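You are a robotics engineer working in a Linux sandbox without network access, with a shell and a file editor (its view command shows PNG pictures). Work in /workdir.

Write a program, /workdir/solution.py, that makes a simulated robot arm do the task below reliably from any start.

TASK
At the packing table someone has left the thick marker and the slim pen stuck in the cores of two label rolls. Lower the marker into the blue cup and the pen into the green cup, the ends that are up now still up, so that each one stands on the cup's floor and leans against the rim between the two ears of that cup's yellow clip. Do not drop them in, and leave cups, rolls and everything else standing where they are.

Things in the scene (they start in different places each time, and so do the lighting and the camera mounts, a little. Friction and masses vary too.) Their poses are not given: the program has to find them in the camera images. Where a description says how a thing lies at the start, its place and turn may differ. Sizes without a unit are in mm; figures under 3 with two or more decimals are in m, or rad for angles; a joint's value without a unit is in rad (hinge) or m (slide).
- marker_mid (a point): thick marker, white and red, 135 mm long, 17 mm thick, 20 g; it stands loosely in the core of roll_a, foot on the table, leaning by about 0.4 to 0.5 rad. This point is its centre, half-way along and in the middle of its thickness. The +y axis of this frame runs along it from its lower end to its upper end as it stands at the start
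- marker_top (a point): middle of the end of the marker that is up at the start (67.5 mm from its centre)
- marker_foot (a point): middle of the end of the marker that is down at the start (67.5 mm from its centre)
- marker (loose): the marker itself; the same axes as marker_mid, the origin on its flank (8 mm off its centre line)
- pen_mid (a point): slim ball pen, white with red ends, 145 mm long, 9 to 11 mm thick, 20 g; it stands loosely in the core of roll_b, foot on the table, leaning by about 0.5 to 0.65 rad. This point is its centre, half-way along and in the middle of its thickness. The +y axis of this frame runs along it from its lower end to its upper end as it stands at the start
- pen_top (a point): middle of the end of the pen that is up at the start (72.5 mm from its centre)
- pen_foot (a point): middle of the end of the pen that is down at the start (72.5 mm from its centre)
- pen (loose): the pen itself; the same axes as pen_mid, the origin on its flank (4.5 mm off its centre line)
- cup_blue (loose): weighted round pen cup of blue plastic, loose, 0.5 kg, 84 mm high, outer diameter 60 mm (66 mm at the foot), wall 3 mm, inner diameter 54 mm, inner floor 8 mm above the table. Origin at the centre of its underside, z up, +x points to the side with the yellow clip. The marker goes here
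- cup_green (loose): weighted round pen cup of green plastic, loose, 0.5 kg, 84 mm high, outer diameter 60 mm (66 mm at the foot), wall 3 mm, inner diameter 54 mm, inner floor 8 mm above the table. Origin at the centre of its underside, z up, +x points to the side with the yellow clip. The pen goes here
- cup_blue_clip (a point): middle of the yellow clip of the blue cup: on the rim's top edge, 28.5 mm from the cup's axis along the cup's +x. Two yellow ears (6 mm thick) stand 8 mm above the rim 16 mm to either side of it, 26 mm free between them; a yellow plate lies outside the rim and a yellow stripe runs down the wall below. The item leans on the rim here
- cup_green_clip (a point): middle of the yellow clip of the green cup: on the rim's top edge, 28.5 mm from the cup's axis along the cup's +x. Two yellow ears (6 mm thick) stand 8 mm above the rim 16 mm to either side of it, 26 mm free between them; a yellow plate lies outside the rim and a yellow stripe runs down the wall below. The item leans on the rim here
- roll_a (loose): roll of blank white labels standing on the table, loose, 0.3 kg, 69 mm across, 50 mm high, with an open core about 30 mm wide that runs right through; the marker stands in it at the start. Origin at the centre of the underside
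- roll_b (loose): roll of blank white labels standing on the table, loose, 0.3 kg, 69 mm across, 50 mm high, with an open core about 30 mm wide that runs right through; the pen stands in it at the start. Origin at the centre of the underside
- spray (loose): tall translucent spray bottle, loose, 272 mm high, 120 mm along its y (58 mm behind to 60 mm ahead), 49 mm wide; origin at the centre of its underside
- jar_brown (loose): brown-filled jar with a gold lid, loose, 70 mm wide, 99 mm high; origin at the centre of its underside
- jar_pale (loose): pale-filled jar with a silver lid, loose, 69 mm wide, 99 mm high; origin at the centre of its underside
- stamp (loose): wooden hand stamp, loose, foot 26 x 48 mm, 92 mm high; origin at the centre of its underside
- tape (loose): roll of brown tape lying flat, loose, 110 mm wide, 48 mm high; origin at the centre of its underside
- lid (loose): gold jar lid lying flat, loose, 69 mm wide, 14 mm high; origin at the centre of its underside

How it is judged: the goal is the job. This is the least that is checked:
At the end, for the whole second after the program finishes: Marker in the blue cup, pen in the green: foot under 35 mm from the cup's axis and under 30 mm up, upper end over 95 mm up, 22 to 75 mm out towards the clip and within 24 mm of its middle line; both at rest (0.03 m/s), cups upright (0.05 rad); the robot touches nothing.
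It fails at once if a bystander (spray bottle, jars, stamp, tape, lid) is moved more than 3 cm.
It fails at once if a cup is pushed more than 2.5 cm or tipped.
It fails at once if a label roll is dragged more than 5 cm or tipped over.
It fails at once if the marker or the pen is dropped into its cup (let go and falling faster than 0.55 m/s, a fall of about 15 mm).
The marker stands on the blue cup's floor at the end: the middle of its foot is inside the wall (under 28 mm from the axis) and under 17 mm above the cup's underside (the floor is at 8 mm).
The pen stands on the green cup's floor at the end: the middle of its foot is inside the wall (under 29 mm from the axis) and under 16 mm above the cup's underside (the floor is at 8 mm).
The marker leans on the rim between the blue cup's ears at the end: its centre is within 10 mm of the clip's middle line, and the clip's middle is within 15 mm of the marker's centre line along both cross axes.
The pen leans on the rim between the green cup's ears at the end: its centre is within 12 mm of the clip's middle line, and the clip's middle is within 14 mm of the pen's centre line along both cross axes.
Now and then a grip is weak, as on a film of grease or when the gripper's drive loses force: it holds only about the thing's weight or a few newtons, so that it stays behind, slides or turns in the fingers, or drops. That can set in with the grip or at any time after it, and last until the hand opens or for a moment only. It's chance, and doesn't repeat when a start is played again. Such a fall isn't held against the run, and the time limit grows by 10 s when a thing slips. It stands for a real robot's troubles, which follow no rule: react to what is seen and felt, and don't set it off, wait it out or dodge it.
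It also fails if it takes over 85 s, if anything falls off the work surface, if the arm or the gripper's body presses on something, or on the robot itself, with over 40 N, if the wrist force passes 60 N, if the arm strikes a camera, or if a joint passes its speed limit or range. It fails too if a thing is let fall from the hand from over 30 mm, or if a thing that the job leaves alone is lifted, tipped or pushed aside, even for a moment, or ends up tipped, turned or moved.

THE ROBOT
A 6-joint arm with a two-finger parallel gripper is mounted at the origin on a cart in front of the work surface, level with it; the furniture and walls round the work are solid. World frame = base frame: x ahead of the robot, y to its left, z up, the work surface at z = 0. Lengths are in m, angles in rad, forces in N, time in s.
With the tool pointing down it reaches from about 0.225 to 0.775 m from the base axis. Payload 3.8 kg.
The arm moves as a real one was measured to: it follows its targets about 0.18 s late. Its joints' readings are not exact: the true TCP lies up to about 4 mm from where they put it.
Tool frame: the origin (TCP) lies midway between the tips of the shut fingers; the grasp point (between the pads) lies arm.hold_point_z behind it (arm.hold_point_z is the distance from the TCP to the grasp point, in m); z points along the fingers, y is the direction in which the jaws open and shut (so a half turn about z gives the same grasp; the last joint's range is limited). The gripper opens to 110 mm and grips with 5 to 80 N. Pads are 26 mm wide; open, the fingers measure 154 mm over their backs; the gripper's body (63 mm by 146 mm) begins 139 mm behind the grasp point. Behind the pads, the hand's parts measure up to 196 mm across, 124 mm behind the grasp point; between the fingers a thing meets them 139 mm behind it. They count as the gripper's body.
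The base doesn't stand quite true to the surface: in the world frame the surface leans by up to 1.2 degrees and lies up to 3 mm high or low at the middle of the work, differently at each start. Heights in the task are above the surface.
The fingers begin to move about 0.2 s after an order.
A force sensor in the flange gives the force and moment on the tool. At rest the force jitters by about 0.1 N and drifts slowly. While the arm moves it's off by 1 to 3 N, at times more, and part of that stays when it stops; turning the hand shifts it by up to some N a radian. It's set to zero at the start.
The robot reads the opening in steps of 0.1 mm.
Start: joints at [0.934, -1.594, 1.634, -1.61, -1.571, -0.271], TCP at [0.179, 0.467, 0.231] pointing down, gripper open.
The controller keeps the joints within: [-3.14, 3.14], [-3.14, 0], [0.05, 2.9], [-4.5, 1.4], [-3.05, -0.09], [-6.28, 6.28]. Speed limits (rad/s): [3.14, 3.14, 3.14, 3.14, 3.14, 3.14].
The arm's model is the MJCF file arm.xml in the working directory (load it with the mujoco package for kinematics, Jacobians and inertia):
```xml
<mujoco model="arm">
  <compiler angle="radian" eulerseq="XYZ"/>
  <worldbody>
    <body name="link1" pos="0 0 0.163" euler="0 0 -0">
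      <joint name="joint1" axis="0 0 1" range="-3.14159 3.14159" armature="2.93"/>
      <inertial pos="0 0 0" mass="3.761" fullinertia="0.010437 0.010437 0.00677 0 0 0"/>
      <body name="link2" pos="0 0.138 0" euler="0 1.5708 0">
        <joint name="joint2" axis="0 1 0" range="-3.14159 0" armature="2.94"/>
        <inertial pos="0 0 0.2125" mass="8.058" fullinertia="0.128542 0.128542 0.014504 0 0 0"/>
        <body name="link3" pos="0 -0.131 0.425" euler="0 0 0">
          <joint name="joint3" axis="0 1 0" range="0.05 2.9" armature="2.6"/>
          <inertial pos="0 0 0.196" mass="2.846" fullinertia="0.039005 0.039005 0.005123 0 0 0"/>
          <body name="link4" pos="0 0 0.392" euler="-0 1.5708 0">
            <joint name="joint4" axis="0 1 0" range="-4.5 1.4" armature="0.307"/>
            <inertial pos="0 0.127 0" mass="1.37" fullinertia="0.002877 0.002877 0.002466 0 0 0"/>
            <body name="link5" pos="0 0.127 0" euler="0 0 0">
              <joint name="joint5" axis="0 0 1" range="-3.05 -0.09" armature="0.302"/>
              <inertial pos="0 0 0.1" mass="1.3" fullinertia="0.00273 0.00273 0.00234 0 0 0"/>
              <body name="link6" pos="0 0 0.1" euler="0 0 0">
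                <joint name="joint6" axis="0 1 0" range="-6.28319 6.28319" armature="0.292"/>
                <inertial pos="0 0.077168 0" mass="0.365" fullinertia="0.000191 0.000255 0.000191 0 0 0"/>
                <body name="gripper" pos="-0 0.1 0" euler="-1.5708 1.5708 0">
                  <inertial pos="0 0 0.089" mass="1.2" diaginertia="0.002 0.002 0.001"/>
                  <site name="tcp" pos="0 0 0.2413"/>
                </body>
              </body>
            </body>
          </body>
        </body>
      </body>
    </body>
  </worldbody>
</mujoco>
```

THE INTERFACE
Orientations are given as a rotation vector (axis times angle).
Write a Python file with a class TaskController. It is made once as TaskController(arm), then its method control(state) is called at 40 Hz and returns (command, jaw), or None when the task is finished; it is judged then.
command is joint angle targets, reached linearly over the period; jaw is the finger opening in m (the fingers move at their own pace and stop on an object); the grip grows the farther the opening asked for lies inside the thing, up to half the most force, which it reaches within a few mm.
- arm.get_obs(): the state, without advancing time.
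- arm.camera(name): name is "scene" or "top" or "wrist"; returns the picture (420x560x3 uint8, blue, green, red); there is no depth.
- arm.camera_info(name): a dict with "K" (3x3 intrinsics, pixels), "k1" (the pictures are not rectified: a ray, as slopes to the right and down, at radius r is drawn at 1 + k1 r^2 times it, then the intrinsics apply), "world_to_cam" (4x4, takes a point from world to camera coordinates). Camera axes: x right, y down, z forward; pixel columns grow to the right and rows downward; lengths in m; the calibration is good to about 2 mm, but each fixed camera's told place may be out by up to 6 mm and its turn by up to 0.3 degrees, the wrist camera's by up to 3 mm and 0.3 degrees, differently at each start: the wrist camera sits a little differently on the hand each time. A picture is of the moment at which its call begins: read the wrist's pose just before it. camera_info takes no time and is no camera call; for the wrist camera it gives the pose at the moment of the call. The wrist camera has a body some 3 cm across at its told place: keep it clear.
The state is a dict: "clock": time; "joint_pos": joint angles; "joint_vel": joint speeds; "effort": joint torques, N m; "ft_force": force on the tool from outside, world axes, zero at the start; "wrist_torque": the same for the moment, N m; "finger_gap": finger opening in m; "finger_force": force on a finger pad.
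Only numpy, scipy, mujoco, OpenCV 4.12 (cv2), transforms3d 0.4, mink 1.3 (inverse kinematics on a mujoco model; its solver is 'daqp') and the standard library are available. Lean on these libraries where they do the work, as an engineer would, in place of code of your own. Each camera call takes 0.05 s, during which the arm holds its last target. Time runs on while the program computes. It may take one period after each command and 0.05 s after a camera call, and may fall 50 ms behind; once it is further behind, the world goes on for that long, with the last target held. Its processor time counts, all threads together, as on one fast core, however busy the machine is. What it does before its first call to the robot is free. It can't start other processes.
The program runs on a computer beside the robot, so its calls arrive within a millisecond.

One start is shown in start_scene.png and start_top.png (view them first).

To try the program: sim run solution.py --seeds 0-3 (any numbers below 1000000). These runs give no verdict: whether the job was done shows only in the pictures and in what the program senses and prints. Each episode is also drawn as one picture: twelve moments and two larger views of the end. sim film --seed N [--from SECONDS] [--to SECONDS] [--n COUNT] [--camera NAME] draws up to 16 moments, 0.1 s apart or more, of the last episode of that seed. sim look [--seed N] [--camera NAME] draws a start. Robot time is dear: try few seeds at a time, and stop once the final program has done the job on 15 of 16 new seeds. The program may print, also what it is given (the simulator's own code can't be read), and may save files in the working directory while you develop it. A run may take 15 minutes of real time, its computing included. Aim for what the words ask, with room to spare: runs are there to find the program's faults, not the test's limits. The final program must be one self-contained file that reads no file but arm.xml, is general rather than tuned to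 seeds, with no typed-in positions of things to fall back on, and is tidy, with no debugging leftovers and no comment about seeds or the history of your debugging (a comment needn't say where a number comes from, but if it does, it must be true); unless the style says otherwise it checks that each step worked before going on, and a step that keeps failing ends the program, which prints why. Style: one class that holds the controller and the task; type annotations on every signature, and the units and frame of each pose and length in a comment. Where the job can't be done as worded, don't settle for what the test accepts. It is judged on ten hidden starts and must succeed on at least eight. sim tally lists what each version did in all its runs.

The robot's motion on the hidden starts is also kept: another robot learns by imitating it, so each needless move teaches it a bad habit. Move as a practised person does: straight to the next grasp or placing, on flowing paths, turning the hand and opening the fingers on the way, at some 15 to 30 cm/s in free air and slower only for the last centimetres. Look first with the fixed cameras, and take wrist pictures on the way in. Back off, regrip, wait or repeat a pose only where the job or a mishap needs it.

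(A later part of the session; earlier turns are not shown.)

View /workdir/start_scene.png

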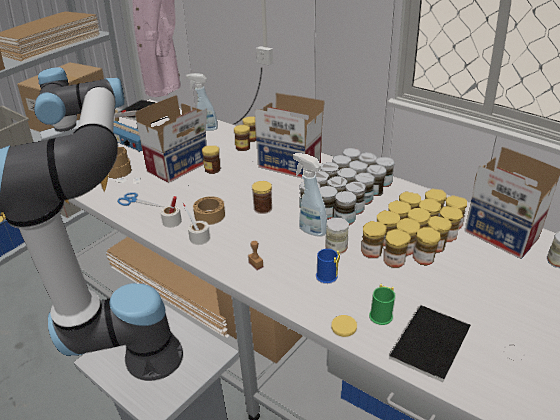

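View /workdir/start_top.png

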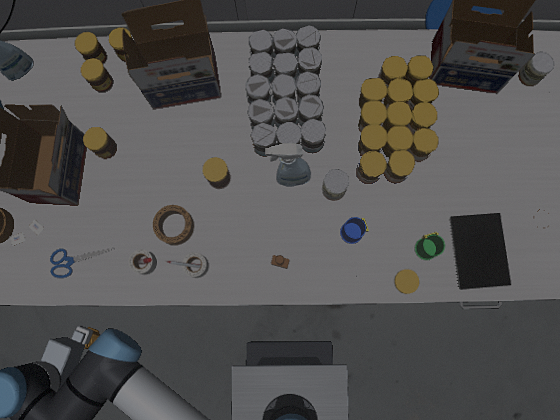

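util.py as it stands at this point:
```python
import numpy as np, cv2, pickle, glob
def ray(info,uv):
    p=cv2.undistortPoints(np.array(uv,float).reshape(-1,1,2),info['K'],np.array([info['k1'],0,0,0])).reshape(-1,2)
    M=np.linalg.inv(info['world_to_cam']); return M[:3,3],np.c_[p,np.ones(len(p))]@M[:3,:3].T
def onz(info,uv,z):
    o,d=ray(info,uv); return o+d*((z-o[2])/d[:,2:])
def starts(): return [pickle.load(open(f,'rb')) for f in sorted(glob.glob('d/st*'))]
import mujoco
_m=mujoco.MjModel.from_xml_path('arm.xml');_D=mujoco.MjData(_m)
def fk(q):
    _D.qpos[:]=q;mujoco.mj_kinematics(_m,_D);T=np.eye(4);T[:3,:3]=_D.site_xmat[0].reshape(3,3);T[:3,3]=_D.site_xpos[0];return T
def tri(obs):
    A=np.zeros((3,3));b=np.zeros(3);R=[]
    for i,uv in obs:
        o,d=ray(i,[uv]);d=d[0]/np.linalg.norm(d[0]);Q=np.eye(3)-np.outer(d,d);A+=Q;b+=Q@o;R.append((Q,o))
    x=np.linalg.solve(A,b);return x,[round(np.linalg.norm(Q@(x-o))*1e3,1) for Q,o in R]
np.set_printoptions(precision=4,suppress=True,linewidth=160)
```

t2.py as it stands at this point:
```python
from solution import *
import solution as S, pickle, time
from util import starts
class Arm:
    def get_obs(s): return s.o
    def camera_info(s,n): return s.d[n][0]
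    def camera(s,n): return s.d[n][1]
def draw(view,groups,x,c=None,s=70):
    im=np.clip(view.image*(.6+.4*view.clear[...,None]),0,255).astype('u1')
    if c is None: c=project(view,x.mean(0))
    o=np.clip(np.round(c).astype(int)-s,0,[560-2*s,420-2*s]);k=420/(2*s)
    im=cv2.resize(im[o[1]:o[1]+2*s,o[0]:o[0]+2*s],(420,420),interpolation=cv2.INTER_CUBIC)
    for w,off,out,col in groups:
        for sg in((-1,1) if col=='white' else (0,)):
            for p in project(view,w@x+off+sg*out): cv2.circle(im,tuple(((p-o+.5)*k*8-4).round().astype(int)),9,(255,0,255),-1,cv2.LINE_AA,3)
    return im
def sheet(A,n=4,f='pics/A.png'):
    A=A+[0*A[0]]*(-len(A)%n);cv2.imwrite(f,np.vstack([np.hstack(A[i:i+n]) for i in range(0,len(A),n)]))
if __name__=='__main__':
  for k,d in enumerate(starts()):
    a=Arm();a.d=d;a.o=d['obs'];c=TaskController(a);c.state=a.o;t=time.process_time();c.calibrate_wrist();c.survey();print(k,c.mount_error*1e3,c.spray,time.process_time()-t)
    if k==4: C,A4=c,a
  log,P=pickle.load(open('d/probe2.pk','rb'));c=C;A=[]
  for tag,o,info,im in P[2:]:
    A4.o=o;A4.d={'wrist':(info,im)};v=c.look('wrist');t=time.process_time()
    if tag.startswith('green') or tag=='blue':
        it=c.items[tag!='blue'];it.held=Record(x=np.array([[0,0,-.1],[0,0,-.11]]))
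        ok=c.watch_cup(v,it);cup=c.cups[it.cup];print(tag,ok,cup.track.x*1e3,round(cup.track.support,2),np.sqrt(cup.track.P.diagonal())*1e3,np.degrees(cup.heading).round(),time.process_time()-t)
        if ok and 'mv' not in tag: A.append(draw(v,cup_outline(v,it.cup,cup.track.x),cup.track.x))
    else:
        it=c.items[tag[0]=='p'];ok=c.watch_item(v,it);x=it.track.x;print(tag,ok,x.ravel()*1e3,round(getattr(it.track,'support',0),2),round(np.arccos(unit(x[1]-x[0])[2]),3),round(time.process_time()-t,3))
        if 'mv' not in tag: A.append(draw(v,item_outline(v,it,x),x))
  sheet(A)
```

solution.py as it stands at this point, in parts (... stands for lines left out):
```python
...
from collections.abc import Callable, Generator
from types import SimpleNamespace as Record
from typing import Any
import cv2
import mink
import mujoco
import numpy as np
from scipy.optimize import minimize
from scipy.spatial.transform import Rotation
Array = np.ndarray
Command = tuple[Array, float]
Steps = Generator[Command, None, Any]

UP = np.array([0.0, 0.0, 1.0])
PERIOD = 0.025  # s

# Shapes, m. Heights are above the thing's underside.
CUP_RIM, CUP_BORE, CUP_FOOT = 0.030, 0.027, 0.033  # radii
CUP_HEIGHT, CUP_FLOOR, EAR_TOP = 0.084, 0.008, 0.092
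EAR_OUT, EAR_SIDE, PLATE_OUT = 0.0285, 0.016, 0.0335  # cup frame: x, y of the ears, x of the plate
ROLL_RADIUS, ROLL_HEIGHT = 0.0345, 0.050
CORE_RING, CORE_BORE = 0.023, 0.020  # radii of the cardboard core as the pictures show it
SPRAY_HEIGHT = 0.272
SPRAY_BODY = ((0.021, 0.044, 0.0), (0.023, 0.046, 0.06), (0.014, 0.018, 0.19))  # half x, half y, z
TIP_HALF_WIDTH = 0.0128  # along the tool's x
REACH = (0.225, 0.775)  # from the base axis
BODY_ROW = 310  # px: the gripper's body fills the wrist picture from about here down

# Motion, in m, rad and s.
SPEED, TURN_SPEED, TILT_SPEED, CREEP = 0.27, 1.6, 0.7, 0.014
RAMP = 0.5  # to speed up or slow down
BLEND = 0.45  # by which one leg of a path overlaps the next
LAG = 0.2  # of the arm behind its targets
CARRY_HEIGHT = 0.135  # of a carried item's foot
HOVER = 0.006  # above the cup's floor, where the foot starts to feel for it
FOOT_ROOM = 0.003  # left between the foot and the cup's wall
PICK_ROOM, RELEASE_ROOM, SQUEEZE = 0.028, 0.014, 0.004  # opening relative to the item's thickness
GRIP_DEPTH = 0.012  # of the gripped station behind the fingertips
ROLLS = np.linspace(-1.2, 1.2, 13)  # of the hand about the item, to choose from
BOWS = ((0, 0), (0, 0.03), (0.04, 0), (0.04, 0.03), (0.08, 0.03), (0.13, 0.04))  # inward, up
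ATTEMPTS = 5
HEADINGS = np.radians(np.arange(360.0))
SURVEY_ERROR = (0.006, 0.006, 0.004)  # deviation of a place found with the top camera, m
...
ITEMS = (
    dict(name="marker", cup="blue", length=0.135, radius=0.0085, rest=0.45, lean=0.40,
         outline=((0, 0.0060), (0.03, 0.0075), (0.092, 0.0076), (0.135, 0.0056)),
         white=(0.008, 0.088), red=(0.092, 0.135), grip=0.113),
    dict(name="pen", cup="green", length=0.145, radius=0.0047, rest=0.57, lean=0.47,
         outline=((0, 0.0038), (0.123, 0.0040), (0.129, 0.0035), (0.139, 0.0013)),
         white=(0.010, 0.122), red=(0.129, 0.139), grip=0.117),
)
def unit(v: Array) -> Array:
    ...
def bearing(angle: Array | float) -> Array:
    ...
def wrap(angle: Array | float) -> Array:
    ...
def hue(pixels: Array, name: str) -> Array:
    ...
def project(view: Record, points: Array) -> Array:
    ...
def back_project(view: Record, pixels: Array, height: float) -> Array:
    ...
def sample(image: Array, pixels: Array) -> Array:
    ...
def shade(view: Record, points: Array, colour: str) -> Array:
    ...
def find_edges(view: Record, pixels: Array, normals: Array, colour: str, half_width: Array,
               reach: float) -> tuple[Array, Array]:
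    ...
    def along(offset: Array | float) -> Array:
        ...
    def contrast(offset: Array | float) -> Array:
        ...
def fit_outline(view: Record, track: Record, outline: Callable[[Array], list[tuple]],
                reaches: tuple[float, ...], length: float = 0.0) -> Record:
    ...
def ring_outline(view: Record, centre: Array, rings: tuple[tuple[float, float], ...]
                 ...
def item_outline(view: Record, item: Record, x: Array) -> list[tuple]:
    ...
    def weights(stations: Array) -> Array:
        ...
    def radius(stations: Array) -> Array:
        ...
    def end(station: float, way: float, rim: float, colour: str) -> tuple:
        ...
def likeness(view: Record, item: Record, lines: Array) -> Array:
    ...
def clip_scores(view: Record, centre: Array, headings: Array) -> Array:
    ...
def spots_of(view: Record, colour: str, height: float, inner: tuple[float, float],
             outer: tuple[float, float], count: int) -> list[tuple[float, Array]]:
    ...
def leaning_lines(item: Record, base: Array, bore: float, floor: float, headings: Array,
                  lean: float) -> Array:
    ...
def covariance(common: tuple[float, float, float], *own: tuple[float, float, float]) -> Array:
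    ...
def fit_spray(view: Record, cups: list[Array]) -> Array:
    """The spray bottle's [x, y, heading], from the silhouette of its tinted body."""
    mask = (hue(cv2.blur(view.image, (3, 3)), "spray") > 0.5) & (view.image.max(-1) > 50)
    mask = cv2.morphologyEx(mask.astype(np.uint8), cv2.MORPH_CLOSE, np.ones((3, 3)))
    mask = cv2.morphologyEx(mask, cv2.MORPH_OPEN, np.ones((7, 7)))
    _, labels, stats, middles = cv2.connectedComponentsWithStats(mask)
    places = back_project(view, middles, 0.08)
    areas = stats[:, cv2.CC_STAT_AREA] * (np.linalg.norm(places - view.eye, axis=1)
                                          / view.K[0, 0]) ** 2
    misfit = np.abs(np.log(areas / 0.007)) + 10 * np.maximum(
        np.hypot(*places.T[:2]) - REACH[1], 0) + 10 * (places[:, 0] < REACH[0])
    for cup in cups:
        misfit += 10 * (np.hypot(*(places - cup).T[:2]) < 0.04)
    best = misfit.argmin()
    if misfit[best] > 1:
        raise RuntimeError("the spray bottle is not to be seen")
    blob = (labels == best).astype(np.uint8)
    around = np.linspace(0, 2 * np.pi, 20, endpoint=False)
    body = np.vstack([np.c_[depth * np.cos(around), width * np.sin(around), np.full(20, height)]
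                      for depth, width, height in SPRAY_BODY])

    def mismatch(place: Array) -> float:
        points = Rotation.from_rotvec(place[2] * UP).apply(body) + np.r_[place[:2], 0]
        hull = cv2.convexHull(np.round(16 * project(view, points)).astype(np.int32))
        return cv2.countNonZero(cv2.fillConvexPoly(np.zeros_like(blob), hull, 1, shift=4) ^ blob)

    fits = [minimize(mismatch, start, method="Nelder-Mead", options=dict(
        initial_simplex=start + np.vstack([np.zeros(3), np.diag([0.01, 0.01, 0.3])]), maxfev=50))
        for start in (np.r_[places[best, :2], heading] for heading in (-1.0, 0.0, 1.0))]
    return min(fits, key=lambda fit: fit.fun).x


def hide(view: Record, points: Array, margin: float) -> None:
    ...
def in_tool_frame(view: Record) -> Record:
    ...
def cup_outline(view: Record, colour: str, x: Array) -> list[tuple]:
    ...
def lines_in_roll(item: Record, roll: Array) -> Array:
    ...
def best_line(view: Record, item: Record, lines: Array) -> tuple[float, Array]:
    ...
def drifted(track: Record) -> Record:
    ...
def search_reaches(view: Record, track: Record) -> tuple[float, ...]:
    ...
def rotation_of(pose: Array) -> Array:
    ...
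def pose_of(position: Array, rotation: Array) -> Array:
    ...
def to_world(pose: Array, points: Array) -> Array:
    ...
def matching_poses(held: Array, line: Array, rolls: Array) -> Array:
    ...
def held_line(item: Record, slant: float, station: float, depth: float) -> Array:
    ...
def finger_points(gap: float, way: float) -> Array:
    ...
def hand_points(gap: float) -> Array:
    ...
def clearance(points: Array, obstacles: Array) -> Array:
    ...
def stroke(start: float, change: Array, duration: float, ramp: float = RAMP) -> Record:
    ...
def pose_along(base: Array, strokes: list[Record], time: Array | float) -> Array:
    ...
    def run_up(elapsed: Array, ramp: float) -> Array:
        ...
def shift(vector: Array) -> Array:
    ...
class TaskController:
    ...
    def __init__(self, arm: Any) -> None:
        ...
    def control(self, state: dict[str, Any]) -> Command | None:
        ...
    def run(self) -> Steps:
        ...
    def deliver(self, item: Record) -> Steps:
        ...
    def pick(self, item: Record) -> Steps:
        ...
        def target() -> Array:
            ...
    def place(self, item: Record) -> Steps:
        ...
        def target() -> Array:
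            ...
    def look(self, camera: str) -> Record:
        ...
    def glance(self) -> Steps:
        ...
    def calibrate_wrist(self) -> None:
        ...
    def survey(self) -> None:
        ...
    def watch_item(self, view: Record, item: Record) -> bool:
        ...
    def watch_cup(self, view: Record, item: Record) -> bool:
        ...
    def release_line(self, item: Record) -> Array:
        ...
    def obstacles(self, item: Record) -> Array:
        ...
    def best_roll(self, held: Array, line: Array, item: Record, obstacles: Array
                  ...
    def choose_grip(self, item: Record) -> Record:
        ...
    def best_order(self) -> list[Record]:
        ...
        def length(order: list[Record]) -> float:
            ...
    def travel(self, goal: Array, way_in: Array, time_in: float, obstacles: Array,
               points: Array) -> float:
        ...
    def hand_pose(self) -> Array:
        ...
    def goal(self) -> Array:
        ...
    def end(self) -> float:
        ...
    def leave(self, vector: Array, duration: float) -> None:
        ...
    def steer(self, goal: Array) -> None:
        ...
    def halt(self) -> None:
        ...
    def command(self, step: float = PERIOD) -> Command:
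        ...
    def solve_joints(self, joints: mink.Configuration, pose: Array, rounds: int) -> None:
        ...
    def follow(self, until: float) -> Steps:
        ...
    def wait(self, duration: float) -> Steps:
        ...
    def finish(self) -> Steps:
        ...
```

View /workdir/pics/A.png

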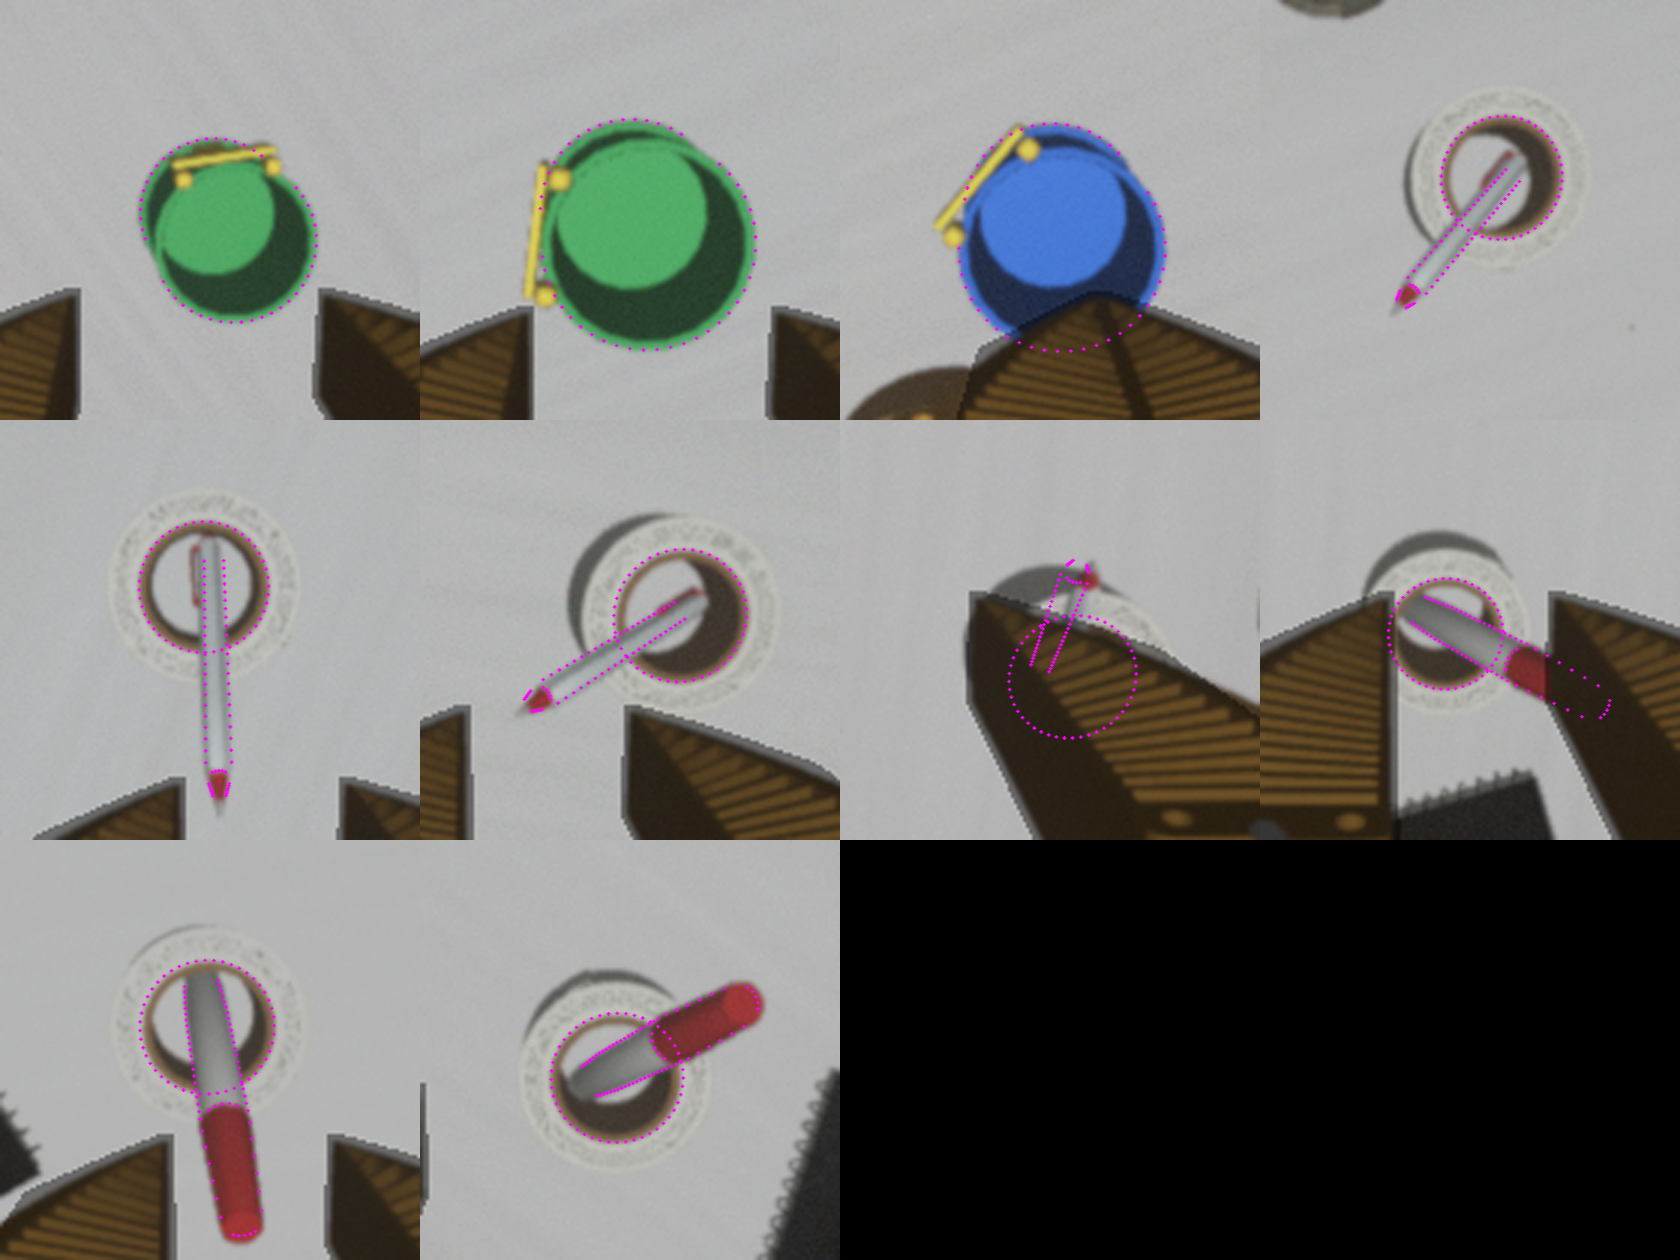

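```bash
cd /workdir; python - <<'E'
s=open('solution.py').read()
s=s.replace('''(view.image.max(-1) > 50)
''','''(view.image.max(-1) > 50)
    mask &= view.clear > 0
''')
open('solution.py','w').write(s)
E
cat > ba.py <<'E'
from t2 import *
from util import fk
from scipy.optimize import least_squares
d=starts()[4];a=Arm();a.d=d;a.o=d['obs'];c=TaskController(a);c.state=a.o;c.calibrate_wrist();c.survey();print(c.mount_error);c.mount_error*=0
log,P=pickle.load(open('d/probe2.pk','rb'))
X0=np.array([[.611,.279,-.004],[.506,.181,-.002],[.5375,-.1245,-.004],[.525,-.395,0]])
obs=[]
for tag,o,info,im in P[2:]:
    a.o=o;a.d={'wrist':(info,im)};v=c.look('wrist')
    for j in range(4):
        def ol(x):
            if j<2: return cup_outline(v,('green','blue')[j],x)
            o_,w=ring_outline(v,x[0],((CORE_RING,.05),));return [(np.ones((48,1)),o_,w,'brown')]
        f=fit_outline(v,Record(x=X0[[j]],P=covariance((.004,.004,.01),(0,0,0))),ol,(8,4,2))
        w,off,out,col=ol(f.x)[0];p=project(v,f.x+off);n=unit(project(v,f.x+off+out)-p);sh,g=find_edges(v,p,n,col,0,2)
        g&=abs(sh)<1
        if g.sum()>28: obs.append((o['joint_pos'],j,off[g],out[g]*1e3,(p+n*sh[:,None])[g],n[g]))
Tc=np.linalg.inv(info['world_to_cam']@fk(o['joint_pos']));print(len(obs))
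def res(x,sig):
    X=X0+x[:12].reshape(4,3);e=x[12:];r=[]
    for q,j,off,out,p,n in obs:
        T=fk(q+e[10:16]);R=T[:3,:3]@Rotation.from_rotvec(e[3:6]).as_matrix()@Tc[:3,:3];K=info['K'].copy();K[[0,1],[0,1]]*=1+e[6]
        v=Record(K=K,k1=info['k1']+e[7],axes=R,eye=T[:3,3]+T[:3,:3]@(Tc[:3,3]+e[:3]))
        r.append(((project(v,X[j]+off+out*e[8+(j>1)])-p)*n).sum(1))
    return np.r_[np.concatenate(r),.3*e/sig]
Z=1e-8
for name,sig in (('trans+radii',[.003]*3+[Z]*5+[.001]*2+[Z]*6),('+rot',[.003]*3+[.005]*3+[Z]*2+[.001]*2+[Z]*6),('+f',[.003]*3+[.005]*3+[.01,.02]+[.001]*2+[Z]*6),('all',[.003]*3+[.005]*3+[.01,.02]+[.001]*2+[.002]*6)):
    s=least_squares(res,np.zeros(28),args=(np.array(sig),),x_scale=1e-3);print(name,s.fun.std(),(s.x[12:]*1e3).round(1),((X0.ravel()+s.x[:12])*1e3).round(1))
E
python ba.py
```

```text
[ 0.0002 -0.0012 -0.0017]
38
trans+radii 0.40682064707965443 [-1.1 -1.1  0.4  0.  -0.  -0.  -0.   0.  -0.4 -0.7 -0.  -0.  -0.  -0.  -0.  -0. ] [ 611.7  280.2   -3.   509.1  182.9   -3.4  539.1 -124.5   -0.3  524.5 -393.1    0.9]
+rot 0.22521376547222682 [-1.1  0.1 -0.   3.1  0.8 -5.8 -0.   0.  -0.5 -0.6 -0.  -0.   0.   0.  -0.  -0. ] [ 611.7  280.6   -1.5  507.5  182.1   -2.6  538.8 -124.4   -0.4  524.8 -393.2    1.9]
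+f 0.2247108930434268 [-1.1  0.2 -0.   3.1  0.8 -5.8 -0.2  0.8 -0.5 -0.6 -0.  -0.   0.   0.  -0.  -0. ] [ 611.7  280.5   -1.5  507.5  182.2   -2.8  538.8 -124.4   -0.4  524.8 -393.2    1.9]
all 0.21052905893113769 [-0.9 -0.3 -0.2  2.   0.4 -5.3  1.2  0.8 -0.5 -0.7 -2.8 -5.2 -1.5  5.1 -1.7 -0.8] [ 611.6  277.7    2.   506.6  180.1   -0.3  537.2 -126.1    2.7  522.5 -394.5    5.3]
```

```bash
cd /workdir; python - <<'E'
s=open('solution.py').read()
s=s.replace("CORE_RING, CORE_BORE = 0.023,","CORE_RING, CORE_BORE = 0.0224,").replace("CUP_RIM, CUP_BORE, CUP_FOOT = 0.030, 0.027, 0.033  # radii","CUP_BORE = 0.027  # inner radius\nCUP_RIM, CUP_FOOT = 0.0295, 0.0325  # outer radii as the pictures show them").replace("TIP_HALF_WIDTH = 0.0128","TIP_HALF_WIDTH = 0.0122")
open('solution.py','w').write(s)
E
cat > wrap.py <<'E'
import pickle, copy, time as _t, zlib
_Base=TaskController
class _Arm:
    def __init__(s,a,c): s.a=a;s.c=c;s.hold_point_z=a.hold_point_z
    def get_obs(s): return s.a.get_obs()
    def camera_info(s,n): s.i=s.a.camera_info(n);return s.i
    def camera(s,n):
        im=s.a.camera(n);s.c.pics.append(dict(name=n,info=s.i,im=im,obs=s.c.state));return im
class TaskController(_Base):
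    def __init__(s,arm):
        s.pics=[];s.log=[];super().__init__(_Arm(arm,s))
    def control(s,st):
        n=len(s.pics);t=_t.process_time();c=super().control(st)
        for p in s.pics[n:]: p.update(items=copy.deepcopy(s.items),cups=copy.deepcopy(s.cups),mount=s.mount_error,spray=s.spray)
        s.log.append((st,c,_t.process_time()-t))
        if c is None or len(s.log)%400==0: s.save()
        return c
    def save(s):
        if not hasattr(s,'fn'):
            s.fn='d/run_%.3f_%.3f.pk'%tuple(np.linalg.inv(s.pics[1]['info']['world_to_cam'])[:2,3]);print(s.fn)
        pickle.dump((s.log,s.pics),open(s.fn,'wb'))
E
cat > go.sh <<'E'
cat solution.py wrap.py $2 > dbg.py; sim run dbg.py --seeds $1
E
sh go.sh 4-4; sim tally | tail -3
```

```text
seed 4: ran (22.41 s, 0.18 s of it while the program computed)
  peaks (forces smoothed over 0.04 s; joint_speed as a share of its limit): {'wrist_N': 3.85, 'joint_speed': 0.54}
  printed:
    d/run_0.319_0.011.pk
    Done: both items stand in their cups and lean in the clips.
seed 4 drawn, picture: /workdir/pics/film_15_4.png
1 run
version 3, probe2.py: 1 runs, on seeds 4; peak wrist force 2 N, highest fall 0 mm, largest shift of a thing to be left alone 0 mm
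version 4, dbg.py: 1 runs, on seeds 4; peak wrist force 4 N, highest fall 0 mm, largest shift of a thing to be left alone 0 mm
The program as it stands hasn't run.
```

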